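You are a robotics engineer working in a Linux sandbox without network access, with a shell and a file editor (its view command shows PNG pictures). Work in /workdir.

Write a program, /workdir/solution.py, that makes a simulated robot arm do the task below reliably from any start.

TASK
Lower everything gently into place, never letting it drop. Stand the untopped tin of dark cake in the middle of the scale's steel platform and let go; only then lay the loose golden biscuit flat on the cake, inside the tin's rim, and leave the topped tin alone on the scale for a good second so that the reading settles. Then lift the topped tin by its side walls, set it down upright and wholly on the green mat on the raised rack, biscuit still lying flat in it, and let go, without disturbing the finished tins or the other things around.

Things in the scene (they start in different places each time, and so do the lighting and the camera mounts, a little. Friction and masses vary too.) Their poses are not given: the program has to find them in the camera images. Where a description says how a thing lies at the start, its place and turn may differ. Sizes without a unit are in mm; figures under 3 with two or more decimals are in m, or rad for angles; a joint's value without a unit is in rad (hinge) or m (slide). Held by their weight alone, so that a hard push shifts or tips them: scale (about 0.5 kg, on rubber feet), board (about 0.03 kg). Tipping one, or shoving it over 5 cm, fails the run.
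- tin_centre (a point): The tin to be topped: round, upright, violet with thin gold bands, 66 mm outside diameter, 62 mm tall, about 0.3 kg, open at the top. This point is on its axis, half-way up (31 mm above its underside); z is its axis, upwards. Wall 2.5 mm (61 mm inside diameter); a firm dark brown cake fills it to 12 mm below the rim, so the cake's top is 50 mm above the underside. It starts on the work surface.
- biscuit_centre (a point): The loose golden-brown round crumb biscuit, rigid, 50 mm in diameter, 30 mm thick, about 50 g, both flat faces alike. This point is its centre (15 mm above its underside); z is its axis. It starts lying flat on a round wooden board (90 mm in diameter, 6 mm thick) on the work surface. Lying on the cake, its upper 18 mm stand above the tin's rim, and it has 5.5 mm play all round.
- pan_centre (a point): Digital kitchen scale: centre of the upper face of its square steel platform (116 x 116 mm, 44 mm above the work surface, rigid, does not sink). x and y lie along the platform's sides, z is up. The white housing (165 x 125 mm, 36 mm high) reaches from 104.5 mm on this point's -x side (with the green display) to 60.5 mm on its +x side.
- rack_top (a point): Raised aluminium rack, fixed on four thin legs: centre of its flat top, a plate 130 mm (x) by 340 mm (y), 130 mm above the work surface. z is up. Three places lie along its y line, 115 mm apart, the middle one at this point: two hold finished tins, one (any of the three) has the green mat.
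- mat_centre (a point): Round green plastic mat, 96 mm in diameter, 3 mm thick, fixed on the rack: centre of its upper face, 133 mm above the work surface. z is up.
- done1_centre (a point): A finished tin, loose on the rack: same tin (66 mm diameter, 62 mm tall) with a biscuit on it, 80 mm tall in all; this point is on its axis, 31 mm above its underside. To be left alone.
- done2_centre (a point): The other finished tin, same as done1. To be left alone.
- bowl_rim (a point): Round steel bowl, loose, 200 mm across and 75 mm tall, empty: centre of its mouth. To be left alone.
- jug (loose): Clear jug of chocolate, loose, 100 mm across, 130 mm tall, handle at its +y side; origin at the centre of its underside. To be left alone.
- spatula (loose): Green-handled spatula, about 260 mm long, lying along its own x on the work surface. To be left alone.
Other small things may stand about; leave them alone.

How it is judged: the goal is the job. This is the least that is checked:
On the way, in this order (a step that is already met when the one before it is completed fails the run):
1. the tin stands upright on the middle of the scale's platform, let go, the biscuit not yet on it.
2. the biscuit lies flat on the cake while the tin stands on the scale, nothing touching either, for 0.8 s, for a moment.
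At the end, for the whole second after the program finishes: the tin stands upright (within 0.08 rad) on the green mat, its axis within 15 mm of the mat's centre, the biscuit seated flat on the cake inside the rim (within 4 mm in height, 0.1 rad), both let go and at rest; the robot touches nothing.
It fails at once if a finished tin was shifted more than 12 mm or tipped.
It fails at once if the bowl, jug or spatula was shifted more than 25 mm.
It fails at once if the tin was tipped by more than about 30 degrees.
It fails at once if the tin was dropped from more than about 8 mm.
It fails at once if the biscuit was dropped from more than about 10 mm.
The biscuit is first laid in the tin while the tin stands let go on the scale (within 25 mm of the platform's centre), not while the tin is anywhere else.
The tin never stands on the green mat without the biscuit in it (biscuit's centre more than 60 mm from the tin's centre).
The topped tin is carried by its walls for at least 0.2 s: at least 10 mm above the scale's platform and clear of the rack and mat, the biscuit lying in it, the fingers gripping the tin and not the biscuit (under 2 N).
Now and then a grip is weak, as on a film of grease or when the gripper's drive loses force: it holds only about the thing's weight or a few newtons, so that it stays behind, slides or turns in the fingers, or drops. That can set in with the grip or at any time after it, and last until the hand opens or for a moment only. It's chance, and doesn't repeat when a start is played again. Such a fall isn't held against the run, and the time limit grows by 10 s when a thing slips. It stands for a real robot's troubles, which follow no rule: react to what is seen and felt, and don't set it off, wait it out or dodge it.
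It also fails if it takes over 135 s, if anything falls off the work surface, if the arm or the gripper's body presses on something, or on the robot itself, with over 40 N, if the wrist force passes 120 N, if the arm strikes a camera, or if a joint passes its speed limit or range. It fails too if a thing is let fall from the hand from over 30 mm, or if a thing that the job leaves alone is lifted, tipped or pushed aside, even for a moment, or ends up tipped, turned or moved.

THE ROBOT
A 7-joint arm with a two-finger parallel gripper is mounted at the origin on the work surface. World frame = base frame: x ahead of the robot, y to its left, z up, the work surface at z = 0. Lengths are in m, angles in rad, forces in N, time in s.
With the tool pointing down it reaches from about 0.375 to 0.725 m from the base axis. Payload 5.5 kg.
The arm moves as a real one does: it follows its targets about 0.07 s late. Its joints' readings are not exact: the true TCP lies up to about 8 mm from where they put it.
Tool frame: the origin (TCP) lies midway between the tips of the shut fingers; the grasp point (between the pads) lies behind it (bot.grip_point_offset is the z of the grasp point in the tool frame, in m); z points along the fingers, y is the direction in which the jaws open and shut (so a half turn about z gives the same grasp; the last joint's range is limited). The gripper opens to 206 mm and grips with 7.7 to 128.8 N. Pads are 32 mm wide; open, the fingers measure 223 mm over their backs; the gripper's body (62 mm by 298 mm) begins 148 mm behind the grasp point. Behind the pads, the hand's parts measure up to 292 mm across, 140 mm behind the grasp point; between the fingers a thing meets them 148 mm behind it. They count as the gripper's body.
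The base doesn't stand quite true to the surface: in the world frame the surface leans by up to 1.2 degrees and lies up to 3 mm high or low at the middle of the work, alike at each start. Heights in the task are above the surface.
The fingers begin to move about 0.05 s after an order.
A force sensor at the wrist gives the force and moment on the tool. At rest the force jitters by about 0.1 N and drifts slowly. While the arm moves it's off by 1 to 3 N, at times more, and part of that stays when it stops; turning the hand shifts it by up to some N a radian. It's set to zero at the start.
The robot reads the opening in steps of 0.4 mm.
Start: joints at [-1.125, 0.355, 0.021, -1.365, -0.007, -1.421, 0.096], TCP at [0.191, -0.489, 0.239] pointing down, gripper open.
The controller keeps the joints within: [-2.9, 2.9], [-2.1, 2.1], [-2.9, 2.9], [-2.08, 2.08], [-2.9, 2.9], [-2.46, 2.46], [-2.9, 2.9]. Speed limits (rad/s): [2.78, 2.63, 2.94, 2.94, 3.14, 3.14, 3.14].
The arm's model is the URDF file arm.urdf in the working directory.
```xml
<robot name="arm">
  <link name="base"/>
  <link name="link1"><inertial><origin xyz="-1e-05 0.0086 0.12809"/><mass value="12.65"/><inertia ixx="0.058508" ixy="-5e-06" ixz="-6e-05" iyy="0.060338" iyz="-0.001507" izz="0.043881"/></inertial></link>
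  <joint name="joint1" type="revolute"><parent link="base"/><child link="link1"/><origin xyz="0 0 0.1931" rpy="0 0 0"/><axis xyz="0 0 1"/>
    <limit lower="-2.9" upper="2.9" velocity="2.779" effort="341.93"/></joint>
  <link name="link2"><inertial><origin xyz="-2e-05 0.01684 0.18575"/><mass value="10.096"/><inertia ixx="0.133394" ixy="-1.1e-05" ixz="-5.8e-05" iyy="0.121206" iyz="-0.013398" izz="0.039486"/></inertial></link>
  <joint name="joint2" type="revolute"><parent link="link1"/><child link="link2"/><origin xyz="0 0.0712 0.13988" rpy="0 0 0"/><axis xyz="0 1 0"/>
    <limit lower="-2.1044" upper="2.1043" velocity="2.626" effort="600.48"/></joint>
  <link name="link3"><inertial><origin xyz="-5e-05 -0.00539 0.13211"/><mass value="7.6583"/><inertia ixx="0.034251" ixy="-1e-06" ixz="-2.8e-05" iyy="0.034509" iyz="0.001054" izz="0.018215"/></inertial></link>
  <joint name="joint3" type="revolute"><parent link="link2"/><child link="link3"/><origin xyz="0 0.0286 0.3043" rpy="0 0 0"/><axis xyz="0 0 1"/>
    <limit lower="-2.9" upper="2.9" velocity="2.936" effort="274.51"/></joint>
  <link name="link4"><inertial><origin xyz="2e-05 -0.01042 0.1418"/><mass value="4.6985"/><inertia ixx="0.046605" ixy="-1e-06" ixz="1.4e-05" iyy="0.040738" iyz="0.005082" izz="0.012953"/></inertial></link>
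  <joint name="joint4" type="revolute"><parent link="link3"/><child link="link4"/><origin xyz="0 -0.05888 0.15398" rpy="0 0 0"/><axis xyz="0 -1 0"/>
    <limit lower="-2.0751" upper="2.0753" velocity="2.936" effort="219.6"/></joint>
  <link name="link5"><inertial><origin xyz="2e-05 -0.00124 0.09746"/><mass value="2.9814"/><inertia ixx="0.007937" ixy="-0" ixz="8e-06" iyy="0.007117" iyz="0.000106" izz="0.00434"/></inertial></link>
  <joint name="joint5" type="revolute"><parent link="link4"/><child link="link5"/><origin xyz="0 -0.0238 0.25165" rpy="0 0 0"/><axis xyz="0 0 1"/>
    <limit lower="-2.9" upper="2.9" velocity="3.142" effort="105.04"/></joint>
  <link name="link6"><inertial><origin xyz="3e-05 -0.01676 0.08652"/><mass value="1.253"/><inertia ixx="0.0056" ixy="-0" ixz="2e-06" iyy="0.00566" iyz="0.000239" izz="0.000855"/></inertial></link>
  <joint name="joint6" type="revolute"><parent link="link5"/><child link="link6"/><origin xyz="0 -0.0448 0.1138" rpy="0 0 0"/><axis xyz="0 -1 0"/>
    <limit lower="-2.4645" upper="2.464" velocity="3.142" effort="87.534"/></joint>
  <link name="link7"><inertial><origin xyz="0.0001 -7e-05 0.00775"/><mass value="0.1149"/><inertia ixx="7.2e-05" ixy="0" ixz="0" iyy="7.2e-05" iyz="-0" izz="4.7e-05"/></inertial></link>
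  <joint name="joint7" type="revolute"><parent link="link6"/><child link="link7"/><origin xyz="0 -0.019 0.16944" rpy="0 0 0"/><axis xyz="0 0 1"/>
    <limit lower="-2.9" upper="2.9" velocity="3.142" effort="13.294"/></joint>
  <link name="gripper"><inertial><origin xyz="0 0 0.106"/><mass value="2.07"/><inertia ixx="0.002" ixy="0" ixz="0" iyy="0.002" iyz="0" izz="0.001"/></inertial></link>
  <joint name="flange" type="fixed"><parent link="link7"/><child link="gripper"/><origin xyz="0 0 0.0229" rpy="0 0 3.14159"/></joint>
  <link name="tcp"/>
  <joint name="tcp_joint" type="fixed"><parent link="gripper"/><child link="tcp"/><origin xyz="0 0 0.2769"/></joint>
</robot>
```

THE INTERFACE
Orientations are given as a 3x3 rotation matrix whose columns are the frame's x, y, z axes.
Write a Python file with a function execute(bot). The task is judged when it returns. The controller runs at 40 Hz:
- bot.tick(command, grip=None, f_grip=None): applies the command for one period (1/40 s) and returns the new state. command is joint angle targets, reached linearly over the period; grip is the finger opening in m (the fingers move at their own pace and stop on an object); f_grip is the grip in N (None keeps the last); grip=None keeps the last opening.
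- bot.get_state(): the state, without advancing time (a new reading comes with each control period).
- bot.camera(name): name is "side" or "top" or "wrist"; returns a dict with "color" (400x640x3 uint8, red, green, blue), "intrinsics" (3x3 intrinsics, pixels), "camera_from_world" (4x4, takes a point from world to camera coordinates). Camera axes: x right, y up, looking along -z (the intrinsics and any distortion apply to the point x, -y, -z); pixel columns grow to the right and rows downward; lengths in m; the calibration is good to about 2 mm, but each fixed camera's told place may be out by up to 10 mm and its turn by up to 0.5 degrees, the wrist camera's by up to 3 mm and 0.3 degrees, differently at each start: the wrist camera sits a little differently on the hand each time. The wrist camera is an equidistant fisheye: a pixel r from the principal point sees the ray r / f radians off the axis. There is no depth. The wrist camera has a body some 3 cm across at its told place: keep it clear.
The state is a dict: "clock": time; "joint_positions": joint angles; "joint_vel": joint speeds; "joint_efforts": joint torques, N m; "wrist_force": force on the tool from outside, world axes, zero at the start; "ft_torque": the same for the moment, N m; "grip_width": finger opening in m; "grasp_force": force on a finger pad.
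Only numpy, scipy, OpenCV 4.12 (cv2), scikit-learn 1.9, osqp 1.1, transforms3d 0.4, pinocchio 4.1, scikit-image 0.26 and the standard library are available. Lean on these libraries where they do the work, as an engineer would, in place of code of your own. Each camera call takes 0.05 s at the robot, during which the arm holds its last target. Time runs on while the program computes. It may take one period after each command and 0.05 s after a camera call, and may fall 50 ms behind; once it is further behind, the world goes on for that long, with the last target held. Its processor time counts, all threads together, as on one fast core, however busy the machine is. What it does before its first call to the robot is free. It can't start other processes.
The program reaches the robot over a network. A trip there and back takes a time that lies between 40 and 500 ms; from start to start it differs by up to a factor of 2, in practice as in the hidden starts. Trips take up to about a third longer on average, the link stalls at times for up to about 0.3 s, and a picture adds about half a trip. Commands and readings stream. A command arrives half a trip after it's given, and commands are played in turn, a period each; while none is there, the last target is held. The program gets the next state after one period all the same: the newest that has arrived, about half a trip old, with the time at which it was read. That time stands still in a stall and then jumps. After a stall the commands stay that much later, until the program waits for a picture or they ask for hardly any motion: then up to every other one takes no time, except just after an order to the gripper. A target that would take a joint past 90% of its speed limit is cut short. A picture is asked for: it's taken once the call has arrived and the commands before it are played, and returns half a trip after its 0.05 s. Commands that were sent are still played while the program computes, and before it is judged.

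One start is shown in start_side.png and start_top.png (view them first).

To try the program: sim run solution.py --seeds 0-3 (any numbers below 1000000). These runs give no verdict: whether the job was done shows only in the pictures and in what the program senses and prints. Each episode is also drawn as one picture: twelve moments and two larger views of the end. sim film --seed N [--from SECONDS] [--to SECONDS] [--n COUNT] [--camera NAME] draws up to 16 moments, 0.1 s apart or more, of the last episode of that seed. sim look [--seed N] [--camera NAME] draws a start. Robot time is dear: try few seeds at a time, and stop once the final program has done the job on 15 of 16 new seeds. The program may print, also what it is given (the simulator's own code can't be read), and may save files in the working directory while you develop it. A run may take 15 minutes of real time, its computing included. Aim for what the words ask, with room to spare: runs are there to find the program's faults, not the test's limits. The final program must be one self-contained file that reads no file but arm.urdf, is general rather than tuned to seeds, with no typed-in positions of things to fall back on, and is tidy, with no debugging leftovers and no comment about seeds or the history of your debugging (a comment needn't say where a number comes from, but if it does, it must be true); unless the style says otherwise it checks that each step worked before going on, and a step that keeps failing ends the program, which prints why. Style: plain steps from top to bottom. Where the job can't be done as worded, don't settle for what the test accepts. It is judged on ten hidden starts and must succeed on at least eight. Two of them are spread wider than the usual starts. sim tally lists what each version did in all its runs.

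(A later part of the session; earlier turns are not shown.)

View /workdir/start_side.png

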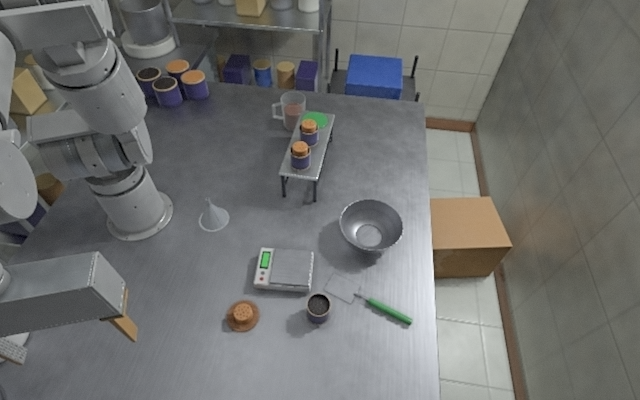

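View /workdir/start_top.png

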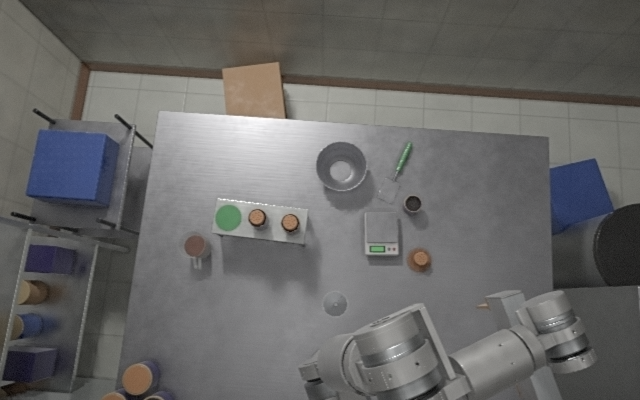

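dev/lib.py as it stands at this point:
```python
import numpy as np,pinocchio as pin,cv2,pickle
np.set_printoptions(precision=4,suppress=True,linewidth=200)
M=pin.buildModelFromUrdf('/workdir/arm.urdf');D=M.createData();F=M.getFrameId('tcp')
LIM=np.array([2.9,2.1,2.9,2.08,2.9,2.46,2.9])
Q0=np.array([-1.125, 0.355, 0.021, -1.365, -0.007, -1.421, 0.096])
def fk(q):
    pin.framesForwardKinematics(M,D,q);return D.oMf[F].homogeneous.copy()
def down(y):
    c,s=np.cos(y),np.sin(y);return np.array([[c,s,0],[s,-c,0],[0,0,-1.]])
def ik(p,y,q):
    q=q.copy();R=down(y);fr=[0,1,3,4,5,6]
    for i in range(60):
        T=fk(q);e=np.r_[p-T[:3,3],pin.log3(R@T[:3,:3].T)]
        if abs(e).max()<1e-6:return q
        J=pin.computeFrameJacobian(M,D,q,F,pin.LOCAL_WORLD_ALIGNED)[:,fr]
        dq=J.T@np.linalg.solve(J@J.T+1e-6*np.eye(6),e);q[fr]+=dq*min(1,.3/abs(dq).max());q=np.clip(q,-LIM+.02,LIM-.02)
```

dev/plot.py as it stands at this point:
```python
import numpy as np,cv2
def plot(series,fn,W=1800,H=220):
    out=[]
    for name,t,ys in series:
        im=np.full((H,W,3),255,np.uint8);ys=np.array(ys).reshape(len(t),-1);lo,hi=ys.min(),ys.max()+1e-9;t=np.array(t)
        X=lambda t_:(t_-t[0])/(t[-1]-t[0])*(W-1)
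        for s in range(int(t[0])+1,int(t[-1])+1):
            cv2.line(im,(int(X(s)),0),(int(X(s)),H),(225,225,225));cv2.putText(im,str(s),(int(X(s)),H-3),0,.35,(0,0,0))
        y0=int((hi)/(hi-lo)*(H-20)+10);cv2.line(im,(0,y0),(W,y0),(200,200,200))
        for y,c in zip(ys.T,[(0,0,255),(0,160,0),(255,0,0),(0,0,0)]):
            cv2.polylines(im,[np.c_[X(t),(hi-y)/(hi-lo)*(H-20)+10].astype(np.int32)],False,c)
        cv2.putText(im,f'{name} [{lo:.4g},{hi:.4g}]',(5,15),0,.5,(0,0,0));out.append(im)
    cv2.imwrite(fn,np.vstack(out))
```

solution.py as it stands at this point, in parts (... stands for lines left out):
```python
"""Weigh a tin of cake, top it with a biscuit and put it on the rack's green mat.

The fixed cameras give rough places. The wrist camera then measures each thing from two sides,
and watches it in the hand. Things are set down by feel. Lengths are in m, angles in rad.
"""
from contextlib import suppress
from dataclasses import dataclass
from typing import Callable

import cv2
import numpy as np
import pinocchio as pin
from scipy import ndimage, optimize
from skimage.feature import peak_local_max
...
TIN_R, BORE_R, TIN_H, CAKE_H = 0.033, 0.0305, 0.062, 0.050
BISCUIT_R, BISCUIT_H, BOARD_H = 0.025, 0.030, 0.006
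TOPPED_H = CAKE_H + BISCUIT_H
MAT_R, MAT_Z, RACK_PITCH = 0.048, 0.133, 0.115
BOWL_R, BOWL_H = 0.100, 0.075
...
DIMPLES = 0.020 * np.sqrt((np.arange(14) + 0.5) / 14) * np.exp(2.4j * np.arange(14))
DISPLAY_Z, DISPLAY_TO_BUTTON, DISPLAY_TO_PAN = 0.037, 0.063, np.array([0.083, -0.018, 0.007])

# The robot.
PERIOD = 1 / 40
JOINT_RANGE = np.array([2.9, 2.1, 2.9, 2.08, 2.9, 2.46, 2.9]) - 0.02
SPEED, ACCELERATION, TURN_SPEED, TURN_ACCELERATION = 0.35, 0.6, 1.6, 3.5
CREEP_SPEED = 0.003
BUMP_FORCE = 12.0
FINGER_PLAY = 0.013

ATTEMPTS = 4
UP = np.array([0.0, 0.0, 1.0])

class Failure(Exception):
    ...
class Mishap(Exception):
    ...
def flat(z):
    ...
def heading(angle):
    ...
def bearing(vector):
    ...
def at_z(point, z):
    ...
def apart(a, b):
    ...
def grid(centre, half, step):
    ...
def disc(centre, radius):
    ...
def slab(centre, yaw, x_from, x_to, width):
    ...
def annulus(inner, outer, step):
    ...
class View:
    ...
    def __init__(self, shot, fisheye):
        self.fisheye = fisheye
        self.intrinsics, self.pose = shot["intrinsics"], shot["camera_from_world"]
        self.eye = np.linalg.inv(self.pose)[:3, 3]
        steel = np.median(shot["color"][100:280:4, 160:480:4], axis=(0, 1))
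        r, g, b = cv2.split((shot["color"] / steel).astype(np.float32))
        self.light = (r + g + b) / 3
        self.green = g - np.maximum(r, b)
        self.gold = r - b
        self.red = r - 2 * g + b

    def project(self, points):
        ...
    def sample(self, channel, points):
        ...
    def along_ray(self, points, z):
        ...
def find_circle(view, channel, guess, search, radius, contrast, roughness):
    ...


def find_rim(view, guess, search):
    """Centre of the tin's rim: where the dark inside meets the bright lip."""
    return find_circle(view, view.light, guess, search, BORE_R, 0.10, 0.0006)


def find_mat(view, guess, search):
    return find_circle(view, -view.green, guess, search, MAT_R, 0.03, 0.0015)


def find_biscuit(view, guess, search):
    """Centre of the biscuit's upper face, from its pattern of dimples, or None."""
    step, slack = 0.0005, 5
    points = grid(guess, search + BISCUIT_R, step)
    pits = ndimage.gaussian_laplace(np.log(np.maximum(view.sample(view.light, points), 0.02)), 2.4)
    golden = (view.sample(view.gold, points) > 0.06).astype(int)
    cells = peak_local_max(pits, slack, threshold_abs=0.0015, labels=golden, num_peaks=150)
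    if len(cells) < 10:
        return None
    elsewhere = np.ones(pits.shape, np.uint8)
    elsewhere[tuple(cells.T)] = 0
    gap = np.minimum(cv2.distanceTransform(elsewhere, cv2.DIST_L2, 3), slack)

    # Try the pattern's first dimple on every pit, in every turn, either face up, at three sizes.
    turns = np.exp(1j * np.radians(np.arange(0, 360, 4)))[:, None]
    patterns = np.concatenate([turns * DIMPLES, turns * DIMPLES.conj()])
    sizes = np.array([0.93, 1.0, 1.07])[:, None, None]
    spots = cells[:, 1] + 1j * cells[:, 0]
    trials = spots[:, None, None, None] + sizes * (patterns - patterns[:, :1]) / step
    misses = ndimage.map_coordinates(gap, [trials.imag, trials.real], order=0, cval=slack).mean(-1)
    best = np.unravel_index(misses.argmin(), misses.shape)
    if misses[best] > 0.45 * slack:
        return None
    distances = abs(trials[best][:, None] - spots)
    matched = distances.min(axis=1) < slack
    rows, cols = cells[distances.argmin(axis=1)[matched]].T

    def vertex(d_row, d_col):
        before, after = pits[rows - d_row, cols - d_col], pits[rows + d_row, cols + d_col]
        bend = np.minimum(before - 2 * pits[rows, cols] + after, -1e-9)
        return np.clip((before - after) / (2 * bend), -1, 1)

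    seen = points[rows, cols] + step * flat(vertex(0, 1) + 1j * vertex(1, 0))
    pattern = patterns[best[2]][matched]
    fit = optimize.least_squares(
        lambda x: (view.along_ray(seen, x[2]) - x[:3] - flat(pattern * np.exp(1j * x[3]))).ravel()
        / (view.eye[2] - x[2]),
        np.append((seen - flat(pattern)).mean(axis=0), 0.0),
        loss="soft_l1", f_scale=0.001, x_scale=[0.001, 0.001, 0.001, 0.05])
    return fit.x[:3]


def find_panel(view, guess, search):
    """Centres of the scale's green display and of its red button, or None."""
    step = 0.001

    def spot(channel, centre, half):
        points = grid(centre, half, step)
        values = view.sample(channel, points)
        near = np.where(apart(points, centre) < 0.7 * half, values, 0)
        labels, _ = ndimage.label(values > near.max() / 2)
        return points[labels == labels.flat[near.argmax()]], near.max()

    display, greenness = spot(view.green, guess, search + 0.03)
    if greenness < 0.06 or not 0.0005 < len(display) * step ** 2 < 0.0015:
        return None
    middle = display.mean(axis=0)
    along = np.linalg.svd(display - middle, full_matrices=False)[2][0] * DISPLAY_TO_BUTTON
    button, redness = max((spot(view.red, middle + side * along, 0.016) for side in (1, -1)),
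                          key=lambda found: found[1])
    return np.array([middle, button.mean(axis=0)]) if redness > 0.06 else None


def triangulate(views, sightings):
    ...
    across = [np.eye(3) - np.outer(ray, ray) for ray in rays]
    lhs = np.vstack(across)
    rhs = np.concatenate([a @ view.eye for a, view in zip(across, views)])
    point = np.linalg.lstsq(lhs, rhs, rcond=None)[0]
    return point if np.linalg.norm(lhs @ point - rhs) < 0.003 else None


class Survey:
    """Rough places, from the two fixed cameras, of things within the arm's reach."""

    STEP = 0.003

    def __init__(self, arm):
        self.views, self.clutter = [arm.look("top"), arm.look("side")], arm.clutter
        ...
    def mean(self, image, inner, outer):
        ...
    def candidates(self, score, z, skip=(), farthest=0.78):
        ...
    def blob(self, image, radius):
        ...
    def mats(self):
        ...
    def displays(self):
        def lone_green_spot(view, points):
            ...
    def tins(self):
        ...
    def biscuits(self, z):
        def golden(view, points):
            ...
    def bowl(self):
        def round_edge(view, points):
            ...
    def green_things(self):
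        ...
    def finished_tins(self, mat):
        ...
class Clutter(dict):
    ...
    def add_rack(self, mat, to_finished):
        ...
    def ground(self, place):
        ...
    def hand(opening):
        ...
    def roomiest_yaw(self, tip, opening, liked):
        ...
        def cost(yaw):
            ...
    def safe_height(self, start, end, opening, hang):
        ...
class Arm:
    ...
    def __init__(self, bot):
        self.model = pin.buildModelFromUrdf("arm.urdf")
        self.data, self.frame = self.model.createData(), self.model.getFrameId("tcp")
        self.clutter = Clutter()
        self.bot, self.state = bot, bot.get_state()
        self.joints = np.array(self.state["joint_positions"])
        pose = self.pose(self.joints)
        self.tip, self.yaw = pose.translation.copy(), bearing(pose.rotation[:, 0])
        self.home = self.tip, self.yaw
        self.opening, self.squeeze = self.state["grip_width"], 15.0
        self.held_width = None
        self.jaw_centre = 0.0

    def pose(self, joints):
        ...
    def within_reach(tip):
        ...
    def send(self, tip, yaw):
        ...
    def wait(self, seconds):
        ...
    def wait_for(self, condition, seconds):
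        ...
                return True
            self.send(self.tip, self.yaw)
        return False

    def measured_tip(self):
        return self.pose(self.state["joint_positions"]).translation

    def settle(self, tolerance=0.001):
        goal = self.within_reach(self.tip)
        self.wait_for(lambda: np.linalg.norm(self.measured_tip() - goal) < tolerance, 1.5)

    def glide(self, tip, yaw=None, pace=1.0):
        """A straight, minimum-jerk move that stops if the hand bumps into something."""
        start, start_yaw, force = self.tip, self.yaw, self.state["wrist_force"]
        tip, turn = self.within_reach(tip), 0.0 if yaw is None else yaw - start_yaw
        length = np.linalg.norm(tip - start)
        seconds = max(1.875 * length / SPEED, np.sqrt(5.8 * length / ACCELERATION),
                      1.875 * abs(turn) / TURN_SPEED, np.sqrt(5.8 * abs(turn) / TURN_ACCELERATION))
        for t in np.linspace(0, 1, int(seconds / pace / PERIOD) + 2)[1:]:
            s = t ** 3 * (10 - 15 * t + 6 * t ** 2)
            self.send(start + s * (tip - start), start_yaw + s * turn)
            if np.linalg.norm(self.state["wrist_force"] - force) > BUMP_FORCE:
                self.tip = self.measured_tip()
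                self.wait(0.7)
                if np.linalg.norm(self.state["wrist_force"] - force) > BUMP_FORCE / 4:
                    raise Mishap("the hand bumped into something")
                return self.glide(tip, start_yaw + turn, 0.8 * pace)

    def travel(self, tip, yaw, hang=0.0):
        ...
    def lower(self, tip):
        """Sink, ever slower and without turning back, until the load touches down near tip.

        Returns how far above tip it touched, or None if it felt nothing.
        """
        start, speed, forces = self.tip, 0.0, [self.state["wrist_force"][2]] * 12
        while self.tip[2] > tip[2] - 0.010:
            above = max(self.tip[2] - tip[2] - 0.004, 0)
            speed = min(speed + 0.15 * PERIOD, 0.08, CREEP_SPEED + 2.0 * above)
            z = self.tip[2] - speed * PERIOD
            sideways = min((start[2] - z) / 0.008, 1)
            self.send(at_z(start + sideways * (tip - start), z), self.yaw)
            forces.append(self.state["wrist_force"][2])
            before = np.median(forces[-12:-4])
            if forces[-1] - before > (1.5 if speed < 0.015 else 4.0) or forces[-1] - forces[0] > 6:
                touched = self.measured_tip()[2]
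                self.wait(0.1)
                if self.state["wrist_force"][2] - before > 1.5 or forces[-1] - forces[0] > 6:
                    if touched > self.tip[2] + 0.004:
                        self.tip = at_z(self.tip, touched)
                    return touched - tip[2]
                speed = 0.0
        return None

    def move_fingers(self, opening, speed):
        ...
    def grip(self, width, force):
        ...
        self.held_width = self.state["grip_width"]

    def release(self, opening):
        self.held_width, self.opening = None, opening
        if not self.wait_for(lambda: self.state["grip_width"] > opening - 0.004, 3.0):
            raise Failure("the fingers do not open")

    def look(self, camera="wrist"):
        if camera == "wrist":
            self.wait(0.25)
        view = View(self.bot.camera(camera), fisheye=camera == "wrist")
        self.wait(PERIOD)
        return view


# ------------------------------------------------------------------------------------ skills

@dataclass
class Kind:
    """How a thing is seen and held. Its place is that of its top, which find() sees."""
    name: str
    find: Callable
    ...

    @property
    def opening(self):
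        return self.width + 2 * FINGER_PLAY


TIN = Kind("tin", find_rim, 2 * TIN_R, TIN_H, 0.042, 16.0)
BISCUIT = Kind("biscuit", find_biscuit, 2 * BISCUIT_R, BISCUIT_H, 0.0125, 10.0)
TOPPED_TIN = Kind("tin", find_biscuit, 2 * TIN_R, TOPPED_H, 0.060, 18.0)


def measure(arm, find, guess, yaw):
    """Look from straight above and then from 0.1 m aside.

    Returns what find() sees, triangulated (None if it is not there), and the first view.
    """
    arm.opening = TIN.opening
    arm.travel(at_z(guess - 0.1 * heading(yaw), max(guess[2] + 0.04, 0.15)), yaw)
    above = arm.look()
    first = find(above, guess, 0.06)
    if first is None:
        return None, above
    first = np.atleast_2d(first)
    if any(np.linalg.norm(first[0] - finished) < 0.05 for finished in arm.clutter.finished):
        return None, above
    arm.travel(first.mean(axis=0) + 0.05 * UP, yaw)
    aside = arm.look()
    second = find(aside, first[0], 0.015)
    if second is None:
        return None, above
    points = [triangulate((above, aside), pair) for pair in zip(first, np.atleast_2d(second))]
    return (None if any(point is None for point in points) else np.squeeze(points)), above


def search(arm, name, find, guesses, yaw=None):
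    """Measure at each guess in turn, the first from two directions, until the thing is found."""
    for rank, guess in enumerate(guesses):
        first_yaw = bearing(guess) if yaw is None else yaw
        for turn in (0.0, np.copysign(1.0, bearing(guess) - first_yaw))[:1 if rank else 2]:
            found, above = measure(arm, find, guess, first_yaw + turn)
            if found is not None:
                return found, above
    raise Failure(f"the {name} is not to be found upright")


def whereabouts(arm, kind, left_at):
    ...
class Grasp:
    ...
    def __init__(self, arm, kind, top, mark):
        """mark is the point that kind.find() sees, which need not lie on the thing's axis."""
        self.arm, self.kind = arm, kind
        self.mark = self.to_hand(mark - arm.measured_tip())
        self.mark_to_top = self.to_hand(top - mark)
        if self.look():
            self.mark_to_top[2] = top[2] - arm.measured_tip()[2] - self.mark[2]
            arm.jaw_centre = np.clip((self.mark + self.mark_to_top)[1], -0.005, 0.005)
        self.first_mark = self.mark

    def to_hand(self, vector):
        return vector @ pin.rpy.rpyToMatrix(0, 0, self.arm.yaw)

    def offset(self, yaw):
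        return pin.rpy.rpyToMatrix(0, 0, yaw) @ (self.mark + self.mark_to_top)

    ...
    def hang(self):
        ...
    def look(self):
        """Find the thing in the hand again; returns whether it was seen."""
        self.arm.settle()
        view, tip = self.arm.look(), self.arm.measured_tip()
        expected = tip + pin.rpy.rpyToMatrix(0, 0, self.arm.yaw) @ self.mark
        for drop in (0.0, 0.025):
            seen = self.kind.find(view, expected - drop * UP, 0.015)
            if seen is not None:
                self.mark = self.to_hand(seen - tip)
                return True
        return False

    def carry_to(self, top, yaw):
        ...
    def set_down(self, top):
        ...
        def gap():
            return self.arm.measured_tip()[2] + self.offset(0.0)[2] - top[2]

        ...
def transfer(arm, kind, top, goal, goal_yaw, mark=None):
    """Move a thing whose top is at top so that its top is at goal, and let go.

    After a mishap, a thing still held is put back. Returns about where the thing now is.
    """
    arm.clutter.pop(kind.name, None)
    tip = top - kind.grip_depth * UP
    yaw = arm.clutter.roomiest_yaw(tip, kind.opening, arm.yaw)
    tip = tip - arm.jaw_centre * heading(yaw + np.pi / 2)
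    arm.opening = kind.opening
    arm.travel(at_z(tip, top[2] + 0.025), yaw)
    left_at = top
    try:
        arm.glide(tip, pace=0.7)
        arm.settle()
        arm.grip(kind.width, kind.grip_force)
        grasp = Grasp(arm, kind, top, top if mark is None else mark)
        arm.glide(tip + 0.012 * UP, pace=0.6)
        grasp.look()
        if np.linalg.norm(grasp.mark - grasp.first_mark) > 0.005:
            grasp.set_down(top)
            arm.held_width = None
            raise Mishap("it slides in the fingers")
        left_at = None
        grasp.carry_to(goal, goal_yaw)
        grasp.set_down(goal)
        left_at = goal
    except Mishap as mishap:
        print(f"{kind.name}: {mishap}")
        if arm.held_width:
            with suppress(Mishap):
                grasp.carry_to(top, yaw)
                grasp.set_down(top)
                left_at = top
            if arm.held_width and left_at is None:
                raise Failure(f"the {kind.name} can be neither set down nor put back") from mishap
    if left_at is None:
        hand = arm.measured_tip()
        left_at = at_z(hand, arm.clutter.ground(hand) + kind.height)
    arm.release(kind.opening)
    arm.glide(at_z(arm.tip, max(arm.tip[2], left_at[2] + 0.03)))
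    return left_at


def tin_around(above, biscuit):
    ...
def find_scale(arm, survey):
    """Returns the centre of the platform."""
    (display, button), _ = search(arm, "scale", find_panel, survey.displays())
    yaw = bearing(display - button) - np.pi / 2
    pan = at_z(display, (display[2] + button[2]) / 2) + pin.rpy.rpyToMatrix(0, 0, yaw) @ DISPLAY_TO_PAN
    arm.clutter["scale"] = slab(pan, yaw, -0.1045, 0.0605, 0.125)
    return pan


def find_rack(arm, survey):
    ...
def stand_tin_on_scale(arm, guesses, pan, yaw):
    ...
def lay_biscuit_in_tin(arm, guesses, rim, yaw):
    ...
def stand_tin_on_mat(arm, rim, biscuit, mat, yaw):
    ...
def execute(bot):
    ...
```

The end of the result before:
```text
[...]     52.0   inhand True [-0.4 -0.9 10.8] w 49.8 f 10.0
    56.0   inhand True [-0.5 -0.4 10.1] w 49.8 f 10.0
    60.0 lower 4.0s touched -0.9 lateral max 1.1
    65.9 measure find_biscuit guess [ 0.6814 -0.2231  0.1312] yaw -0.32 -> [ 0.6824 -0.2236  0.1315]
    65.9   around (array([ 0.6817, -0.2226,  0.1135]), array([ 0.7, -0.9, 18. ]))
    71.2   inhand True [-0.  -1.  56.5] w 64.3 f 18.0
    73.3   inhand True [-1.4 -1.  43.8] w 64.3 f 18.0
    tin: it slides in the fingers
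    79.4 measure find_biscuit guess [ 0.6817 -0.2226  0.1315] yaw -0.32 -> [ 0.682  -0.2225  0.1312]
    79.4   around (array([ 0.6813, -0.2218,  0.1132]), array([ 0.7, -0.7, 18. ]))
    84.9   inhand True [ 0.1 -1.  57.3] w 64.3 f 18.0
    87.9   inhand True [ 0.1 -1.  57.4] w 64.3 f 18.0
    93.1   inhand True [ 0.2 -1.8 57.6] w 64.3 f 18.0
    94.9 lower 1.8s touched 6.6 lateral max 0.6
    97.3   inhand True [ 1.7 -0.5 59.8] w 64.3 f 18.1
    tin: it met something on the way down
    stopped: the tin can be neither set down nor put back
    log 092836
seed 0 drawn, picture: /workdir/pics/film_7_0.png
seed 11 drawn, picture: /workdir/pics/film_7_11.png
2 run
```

```bash
cd /workdir; cat > dev/pl.py <<'E'
from lib import *
from plot import plot
import sys
C,T,ev=pickle.load(open('data/r_%s.pkl'%sys.argv[1],'rb'))
if len(sys.argv)>2:T=[x for x in T if float(sys.argv[2])<x[2]['clock']<float(sys.argv[3])]
t=[x[2]['clock'] for x in T];P=np.array([fk(x[2]['joint_positions'])[:3,3] for x in T]);Cm=np.array([fk(x[0])[:3,3] for x in T])
plot([('z',t,np.c_[Cm[:,2],P[:,2]]),('xy',t,P[:,:2]),('err',t,np.clip(P-Cm,-.004,.004)),('F',t,[x[2]['wrist_force'] for x in T]),('w',t,np.clip([x[2]['grip_width'] for x in T],0,.1)),('gf',t,[x[2]['grasp_force'] for x in T])],'dev/p.png')
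E
python dev/pl.py 092836
cat > dev/t4.py <<'E'
import sys;sys.path.insert(0,'.')
from solution import *
import pickle
from plot import plot
np.set_printoptions(precision=4,suppress=True,linewidth=200)
S=[]
for n in('061084','092836'):
    C,T,ev=pickle.load(open('data/r_%s.pkl'%n,'rb'))
    for t,a in ev:
        if a[0]!='measure':continue
        cs=[c for c in C if c[0]<t][-2:];f=globals()[a[1]];print(a[1],'stereo',a[-1])
        for c in cs:
            v=View(c[2],True);r=f(v,a[-1][:3],.015)
            if r.ndim==2:k=.063/np.linalg.norm(r[0]-r[1]);r=(v.eye+(r-v.eye)*k).ravel()
            print('    ',r)
            if f is find_mat:
                im=c[2]['color'].astype(np.float32);Y=im@np.float32([.299,.587,.114])/128
                print('       luma',find_circle(v,Y,r,.005,MAT_R,.03,.0007),'red',find_circle(v,im[...,0]/128,r,.005,MAT_R,.03,.0007))
                rr=np.arange(.04,.056,.0002);P=r+heading(np.radians(np.arange(0,360,4)))[:,None]*rr[:,None]
                S.append(('p',rr*1000,np.c_[np.median(v.sample(im[...,0].copy()/128,P),0),np.median(v.sample(v.green,P),0),np.median(v.sample(Y,P),0)]))
plot(S,'dev/m.png',W=900)
E
python dev/t4.py
```

View /workdir/dev/p.png

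View /workdir/dev/m.png

View /workdir/pics/film_7_11.png

```text
find_panel stereo [ 0.6212 -0.1164  0.0438  0.6202 -0.1793  0.0428]
     [ 0.6214 -0.1154  0.0458  0.6204 -0.1784  0.0458]
     [ 0.6203 -0.1171  0.0407  0.6194 -0.1801  0.0407]
find_mat stereo [0.4956 0.1106 0.1282]
     [0.4954 0.1107 0.1291]
       luma [0.4955 0.1104 0.1314] red [0.4955 0.1105 0.1313]
     [0.4958 0.1106 0.1282]
       luma [0.4959 0.1108 0.1302] red [0.4959 0.1107 0.1299]
find_rim stereo [ 0.5264 -0.4285  0.0674]
     [ 0.5273 -0.4282  0.0593]
     [ 0.5245 -0.4284  0.0612]
find_rim stereo [ 0.7061 -0.1342  0.1141]
     [ 0.7064 -0.1338  0.1117]
     [ 0.7045 -0.1348  0.1084]
find_biscuit stereo [ 0.5509 -0.3135  0.0414]
     [ 0.5513 -0.3129  0.04  ]
     [ 0.5498 -0.3138  0.0381]
find_biscuit stereo [ 0.7076 -0.1338  0.1333]
     [ 0.7078 -0.1334  0.1307]
     [ 0.7063 -0.1344  0.129 ]
find_panel stereo [ 0.5968 -0.2072  0.043   0.5985 -0.2691  0.0422]
     [ 0.5973 -0.2071  0.0359  0.5993 -0.27    0.0359]
     [ 0.5953 -0.2069  0.0381  0.597  -0.2699  0.0381]
find_mat stereo [0.3894 0.2061 0.1265]
     [0.3892 0.2061 0.1273]
       luma [0.389  0.2061 0.1293] red [0.3891 0.2061 0.129 ]
     [0.3894 0.2056 0.1246]
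       luma [0.3898 0.2065 0.1274] red [0.3897 0.2064 0.127 ]
find_rim stereo [ 0.4727 -0.2727  0.063 ]
     [ 0.4733 -0.2726  0.0577]
     [ 0.4715 -0.2727  0.0591]
find_rim stereo [ 0.6814 -0.2231  0.1132]
     [ 0.6818 -0.2226  0.1105]
     [ 0.6797 -0.2236  0.1074]
find_biscuit stereo [ 0.5472 -0.4086  0.0401]
     [ 0.5476 -0.4083  0.0387]
     [ 0.546  -0.4084  0.036 ]
find_biscuit stereo [ 0.6824 -0.2236  0.1315]
     [ 0.6827 -0.2232  0.1288]
     [ 0.6809 -0.2239  0.1266]
find_biscuit stereo [ 0.682  -0.2225  0.1312]
     [ 0.6823 -0.222   0.1284]
     [ 0.6809 -0.223   0.1278]
```

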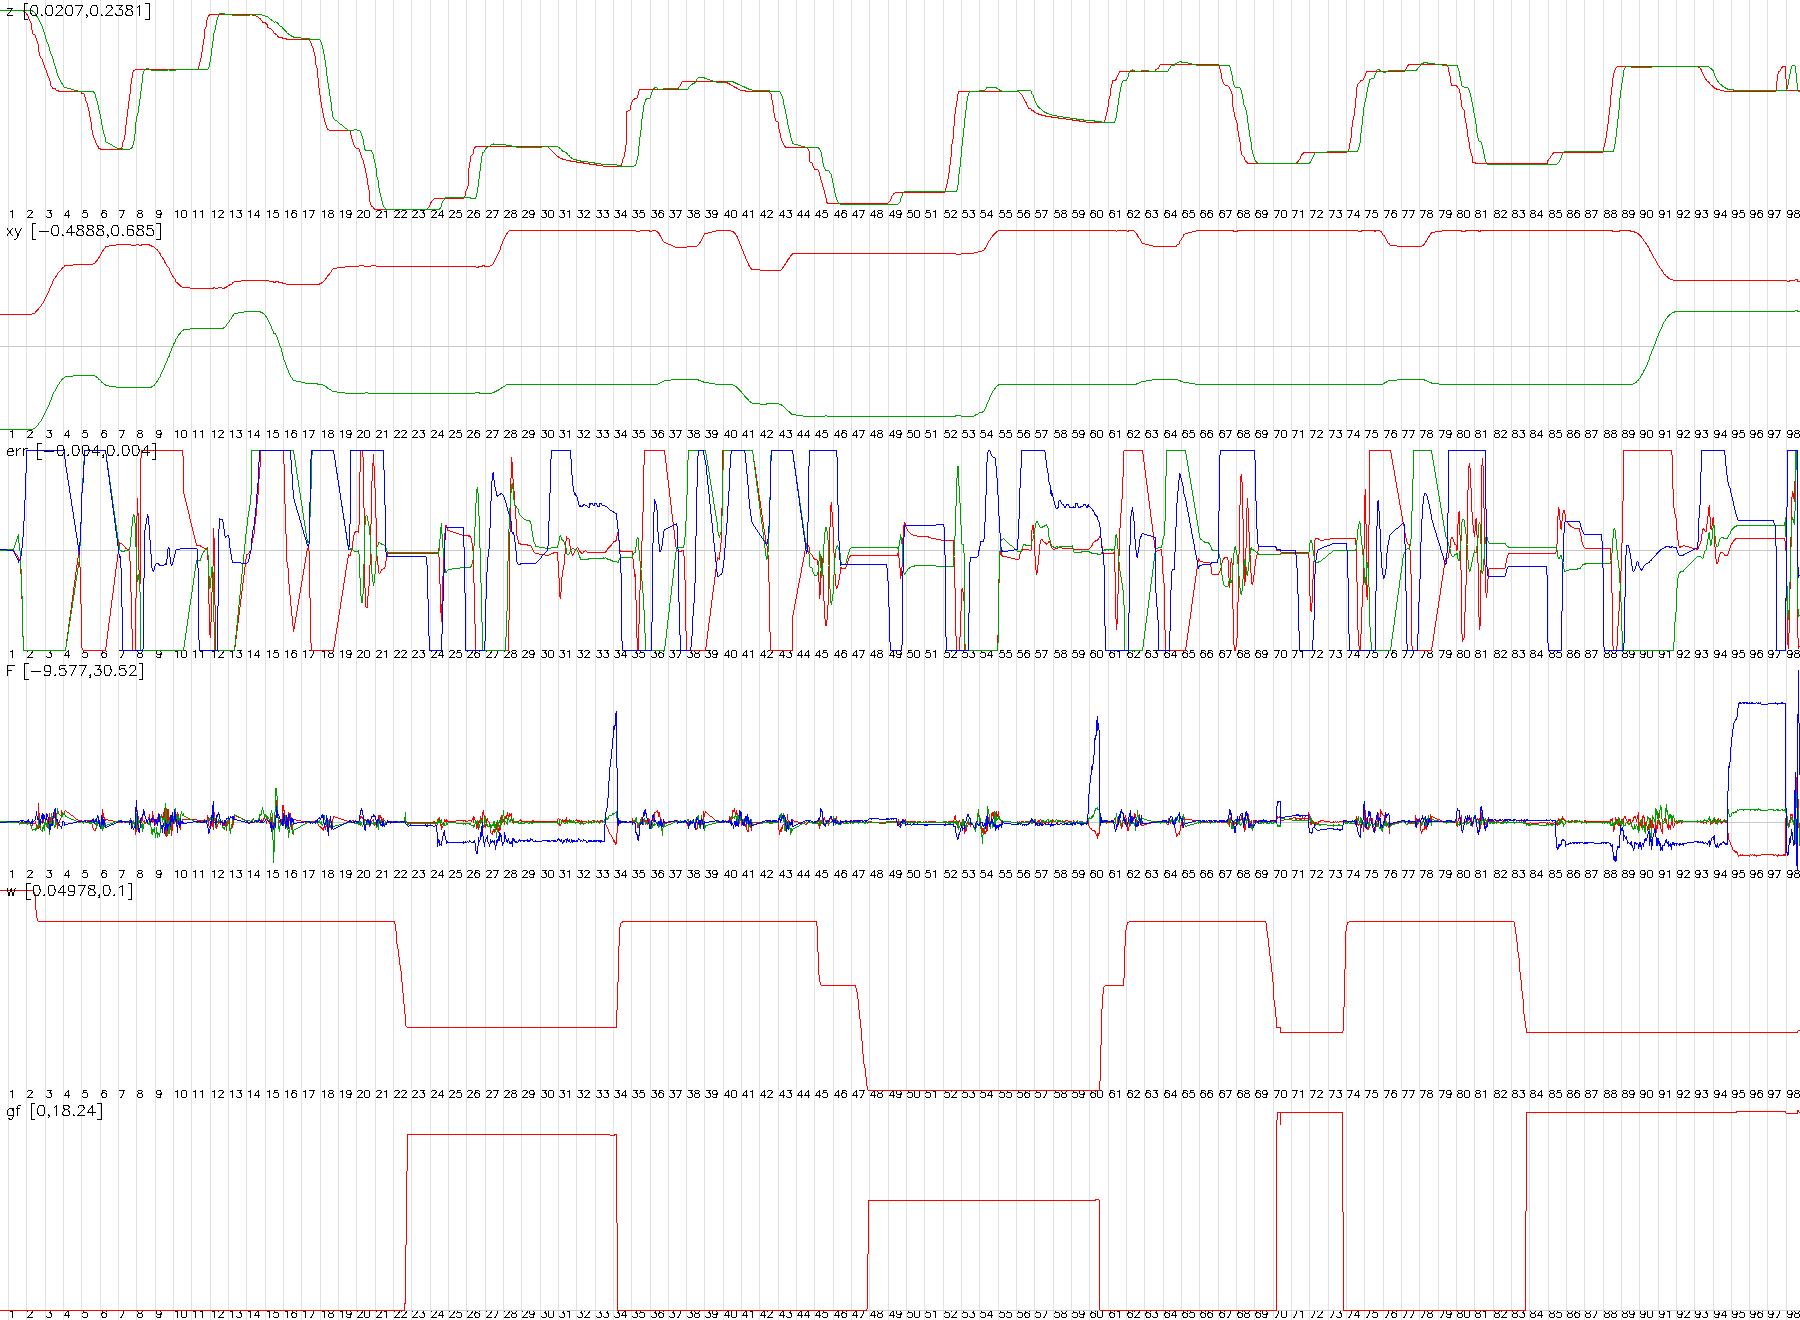

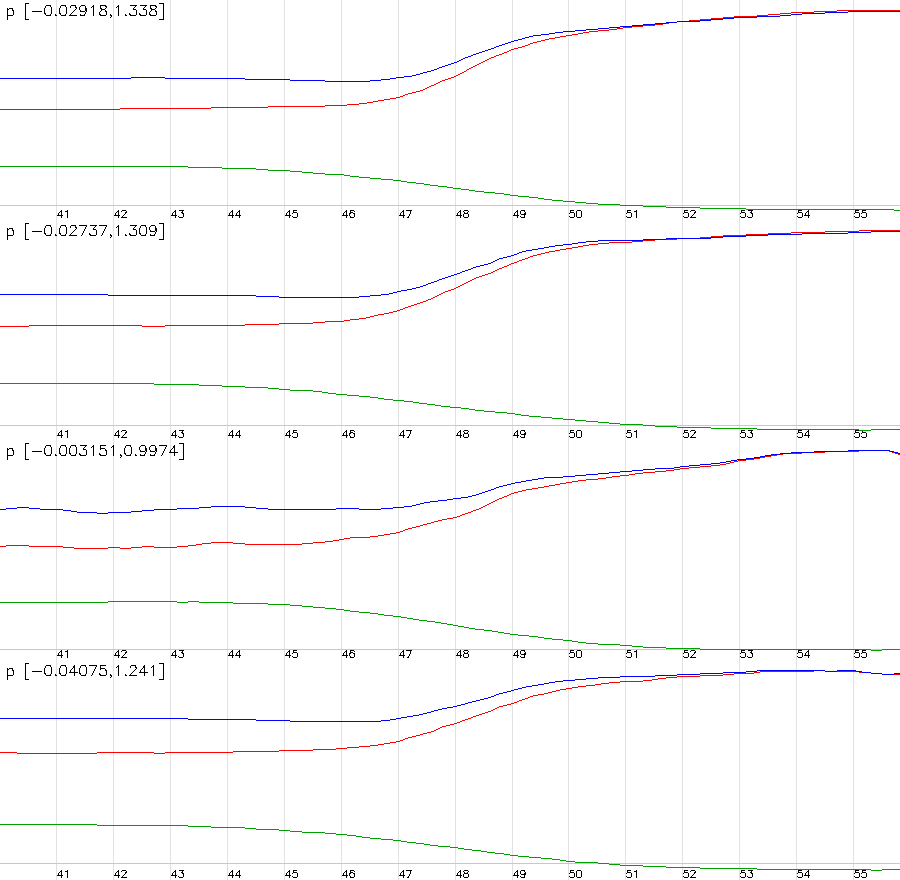

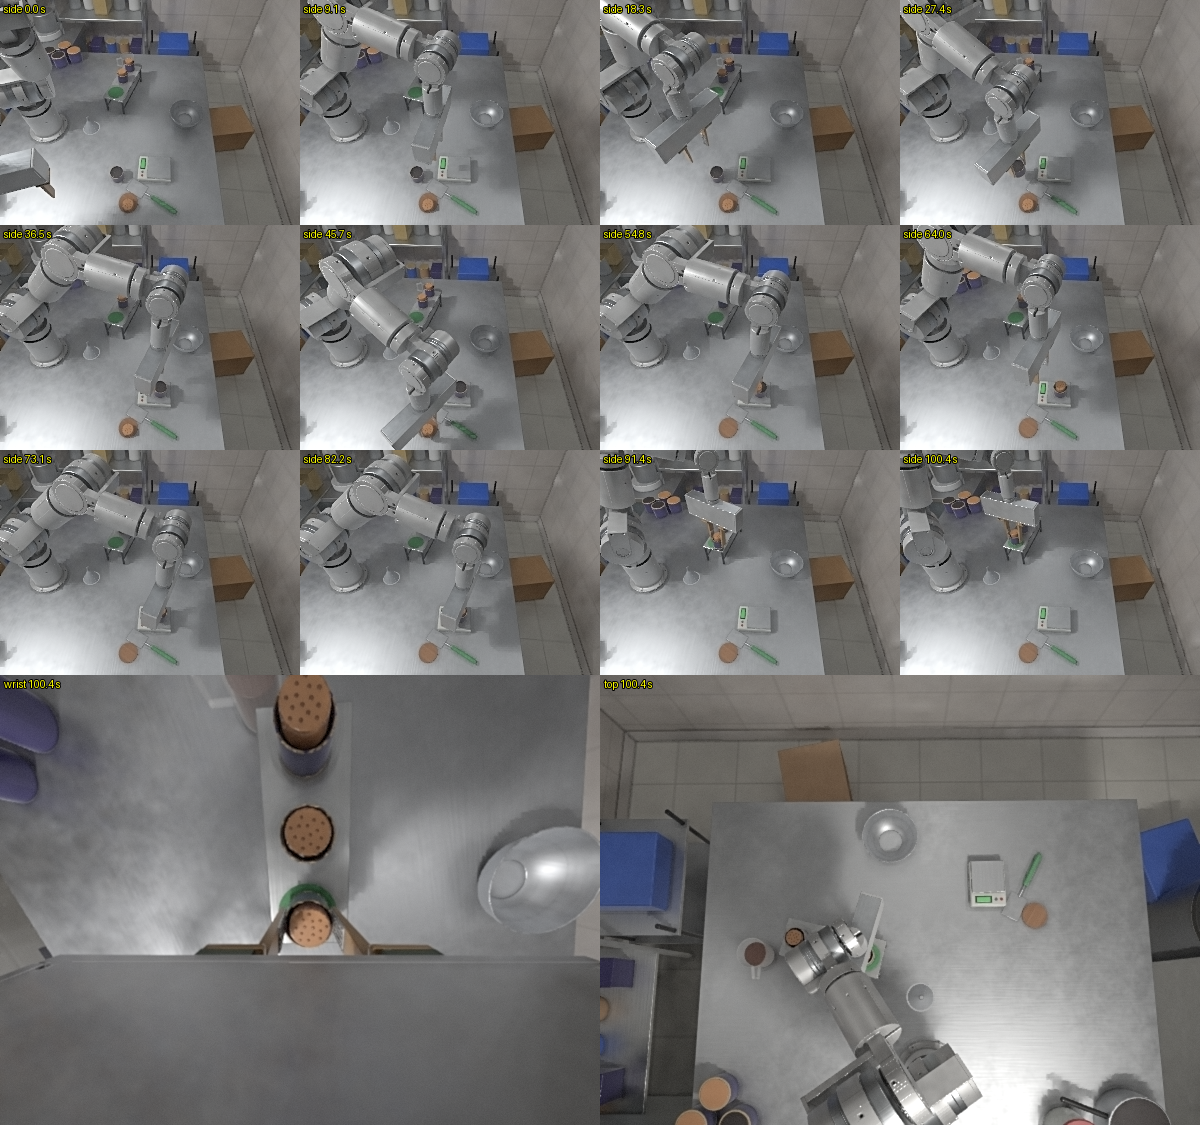

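```bash
cd /workdir; python - <<'E'
s=open('solution.py').read()
def rep(a,b,n=1):
    global s
    assert s.count(a)>=1,a
    s=s.replace(a,b)
def cut(a,b,new):
    global s
    i=s.index(a);j=s.index(b,i);s=s[:i]+new+s[j:]
rep('''The wrist camera then measures each thing from two sides,
and watches it in the hand. Things''','''The wrist camera then measures each thing from above, taking
its distance from its known size, and watches it in the hand. Things''')
rep('''Things are set down by feel. Lengths''','''Things are set down by feel.
Lengths''')
rep('''        self.light = (r + g + b) / 3
''','''        self.light = 0.3 * r + 0.59 * g + 0.11 * b
        self.not_green = r
''')
cut("def find_mat(","def find_biscuit",'''def find_mat(view, guess, search):
    rough = find_circle(view, -view.green, guess, search, MAT_R, 0.03, 0.0015)
    if rough is None:
        return None
    sharp = find_circle(view, view.not_green, rough, 0.003, MAT_R, 0.03, 0.0007)
    return rough if sharp is None else sharp


''')
cut("    return np.array([middle, button.mean","class Survey",'''    if redness < 0.06:
        return None

    # Colour is blurrier than brightness, so finish on the centres of symmetry in brightness.
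    def mirror_centre(start, offsets):
        def asymmetry(x):
            centre = start + x[0] * np.eye(3)[0] + x[1] * np.eye(3)[1]
            pixels = view.project(centre + np.array([offsets, -offsets]))
            here, opposite = ndimage.map_coordinates(view.light, pixels[..., ::-1].transpose(2, 0, 1), order=1)
            return np.log((here + 0.1) / (opposite + 0.1)) - offsets[:, :2] @ x[2:]
        fit = optimize.least_squares(asymmetry, np.zeros(4), loss="soft_l1", f_scale=0.05,
                                     x_scale=[0.001, 0.001, 1, 1])
        return start + np.append(fit.x[:2], 0)

    origin = np.zeros(3)
    around_button = grid(origin, 0.006, 0.0005).reshape(-1, 3)
    panel = np.array([mirror_centre(middle, slab(origin, bearing(along), 0.018, 0.031, 0.028)),
                      mirror_centre(button.mean(axis=0), around_button)])
    return view.eye + (panel - view.eye) * DISPLAY_TO_BUTTON / apart(*panel)


''')
rep("CREEP_SPEED = 0.003","CREEP_SPEED, CREEP_HEIGHT = 0.002, 0.003")
rep("tip[2] - 0.004, 0)","tip[2] - CREEP_HEIGHT, 0)")
rep("while self.tip[2] > tip[2] - 0.010","while self.tip[2] > tip[2] - 0.008")
rep('''        self.jaw_centre = 0.0
''','''        self.jaw_centre = 0.0
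        self.eye_offset = pose.actInv(View(bot.camera("wrist"), fisheye=True).eye)
''')
cut("    def look(self, camera","# ------------------------------------------------------------------------------------ skills",'''    def look(self, camera="wrist"):
        return View(self.bot.camera(camera), fisheye=camera == "wrist")

    def tip_in(self, view):
        """Where the fingertips were when a wrist picture was taken."""
        return view.eye - pin.rpy.rpyToMatrix(np.pi, 0, self.yaw) @ self.eye_offset


''')
rep('''        start, start_yaw, force = self.tip, self.yaw, self.state["wrist_force"]
''','''        start, start_yaw, limit = self.tip, self.yaw, max(BUMP_FORCE, self.force() + 6)
''')
rep('''np.linalg.norm(self.state["wrist_force"] - force) > BUMP_FORCE:''','self.force() > limit:')
rep('''np.linalg.norm(self.state["wrist_force"] - force) > BUMP_FORCE / 4:''','self.force() > BUMP_FORCE / 2 + 2:')
rep('''    def settle(self, tolerance=0.001):
        goal = self.within_reach(self.tip)
        self.wait_for(lambda: np.linalg.norm(self.measured_tip() - goal) < tolerance, 1.5)
''','''    def force(self):
        return np.linalg.norm(self.state["wrist_force"])

    def settle(self):
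        self.wait_for(lambda: np.linalg.norm(self.measured_tip() - self.tip) < 0.0015, 1.0)
''')
cut("def measure(arm","def search(",'''def measure(arm, find, guess, yaw):
    """Bring the wrist camera over a place. Returns what find() sees (or None), and the view."""
    arm.opening = TIN.opening
    arm.travel(at_z(guess - 0.09 * heading(yaw), max(guess[2] + 0.03, 0.15)), yaw)
    arm.wait(0.35)
    view = arm.look()
    found = find(view, guess, 0.06)
    if found is not None and any(np.linalg.norm(found - top) < 0.05 for top in arm.clutter.finished):
        return None, view
    return found, view


''')
cut("        self.mark = self.to_hand(mark -","    def to_hand",'''        self.mark, self.mark_to_top = self.to_hand(mark - arm.tip), self.to_hand(top - mark)
        if self.look():
            arm.jaw_centre = np.clip(self.offset(0.0)[1], -0.005, 0.005)
        self.first_mark = self.mark

''')
rep('''        self.arm.settle()
        view, tip = self.arm.look(), self.arm.measured_tip()
''','''        view = self.arm.look()
        tip = self.arm.tip_in(view)
''')
rep("self.arm.measured_tip()[2] + self.offset","self.arm.tip[2] + self.offset")
rep("arm.glide(tip + 0.012 * UP, pace=0.6)\n","arm.glide(tip + 0.012 * UP, pace=0.6)\n        arm.wait(0.15)\n")
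rep("at_z(display, (display[2] + button[2]) / 2) + ","display + ")
rep("0.0125, 10.0","0.012, 10.0")
open('solution.py','w').write(s)
E
cat > dev/t4.py <<'E'
import sys;sys.path.insert(0,'.')
from solution import *
import pickle,glob
np.set_printoptions(precision=4,suppress=True,linewidth=200)
for n in('061084','092836'):
    C,T,ev=pickle.load(open('data/r_%s.pkl'%n,'rb'))
    for t,a in ev[:3]:
        cs=[c for c in C if c[0]<t][-2:];f=globals()[a[1]];print(a[1],'stereo',a[-1])
        for c in cs:print('   ',f(View(c[2],True),a[3],.06).ravel())
for f in sorted(glob.glob('data/s_*')):
    for x in pickle.load(open(f,'rb')):
        if x[0]=='pan':
            from lib import fk
            g=g if 'g' in dir() and last==f else fk(x[4])[:3,3]*[1,1,0]+[-.08,.015,.037];last=f
            print(f,find_panel(View(x[2],True),g,.06).ravel())
E
python dev/t4.py
```

```text
find_panel stereo [ 0.6212 -0.1164  0.0438  0.6202 -0.1793  0.0428]
    [ 0.6216 -0.1158  0.0442  0.6205 -0.1787  0.0442]
    [ 0.6212 -0.1173  0.044   0.6201 -0.1803  0.044 ]
find_mat stereo [0.4956 0.1106 0.1282]
    [0.4955 0.1104 0.1313]
    [0.4959 0.1107 0.13  ]
find_rim stereo [ 0.5264 -0.4285  0.0674]
    [ 0.5273 -0.4282  0.0593]
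    [ 0.5245 -0.4284  0.0611]
find_panel stereo [ 0.5968 -0.2072  0.043   0.5985 -0.2691  0.0422]
    [ 0.5971 -0.2061  0.0398  0.5991 -0.269   0.0398]
    [ 0.5957 -0.2068  0.0384  0.5975 -0.2697  0.0384]
find_mat stereo [0.3894 0.2061 0.1265]
    [0.3891 0.2061 0.1291]
    [0.3897 0.2064 0.1271]
find_rim stereo [ 0.4727 -0.2727  0.063 ]
    [ 0.4733 -0.2727  0.0574]
    [ 0.4715 -0.2727  0.059 ]
data/s_61084.pkl [ 0.6203 -0.1184  0.0415  0.6193 -0.1814  0.0415]
data/s_61084.pkl [ 0.62   -0.1183  0.0423  0.6189 -0.1813  0.0423]
data/s_69788.pkl [ 0.5434 -0.004   0.0374  0.5544 -0.066   0.0374]
data/s_69788.pkl [ 0.5432 -0.0041  0.0389  0.554  -0.0662  0.0389]
data/s_92836.pkl [ 0.5961 -0.2079  0.0388  0.5981 -0.2709  0.0388]
data/s_92836.pkl [ 0.5966 -0.208   0.0394  0.5985 -0.271   0.0394]
```

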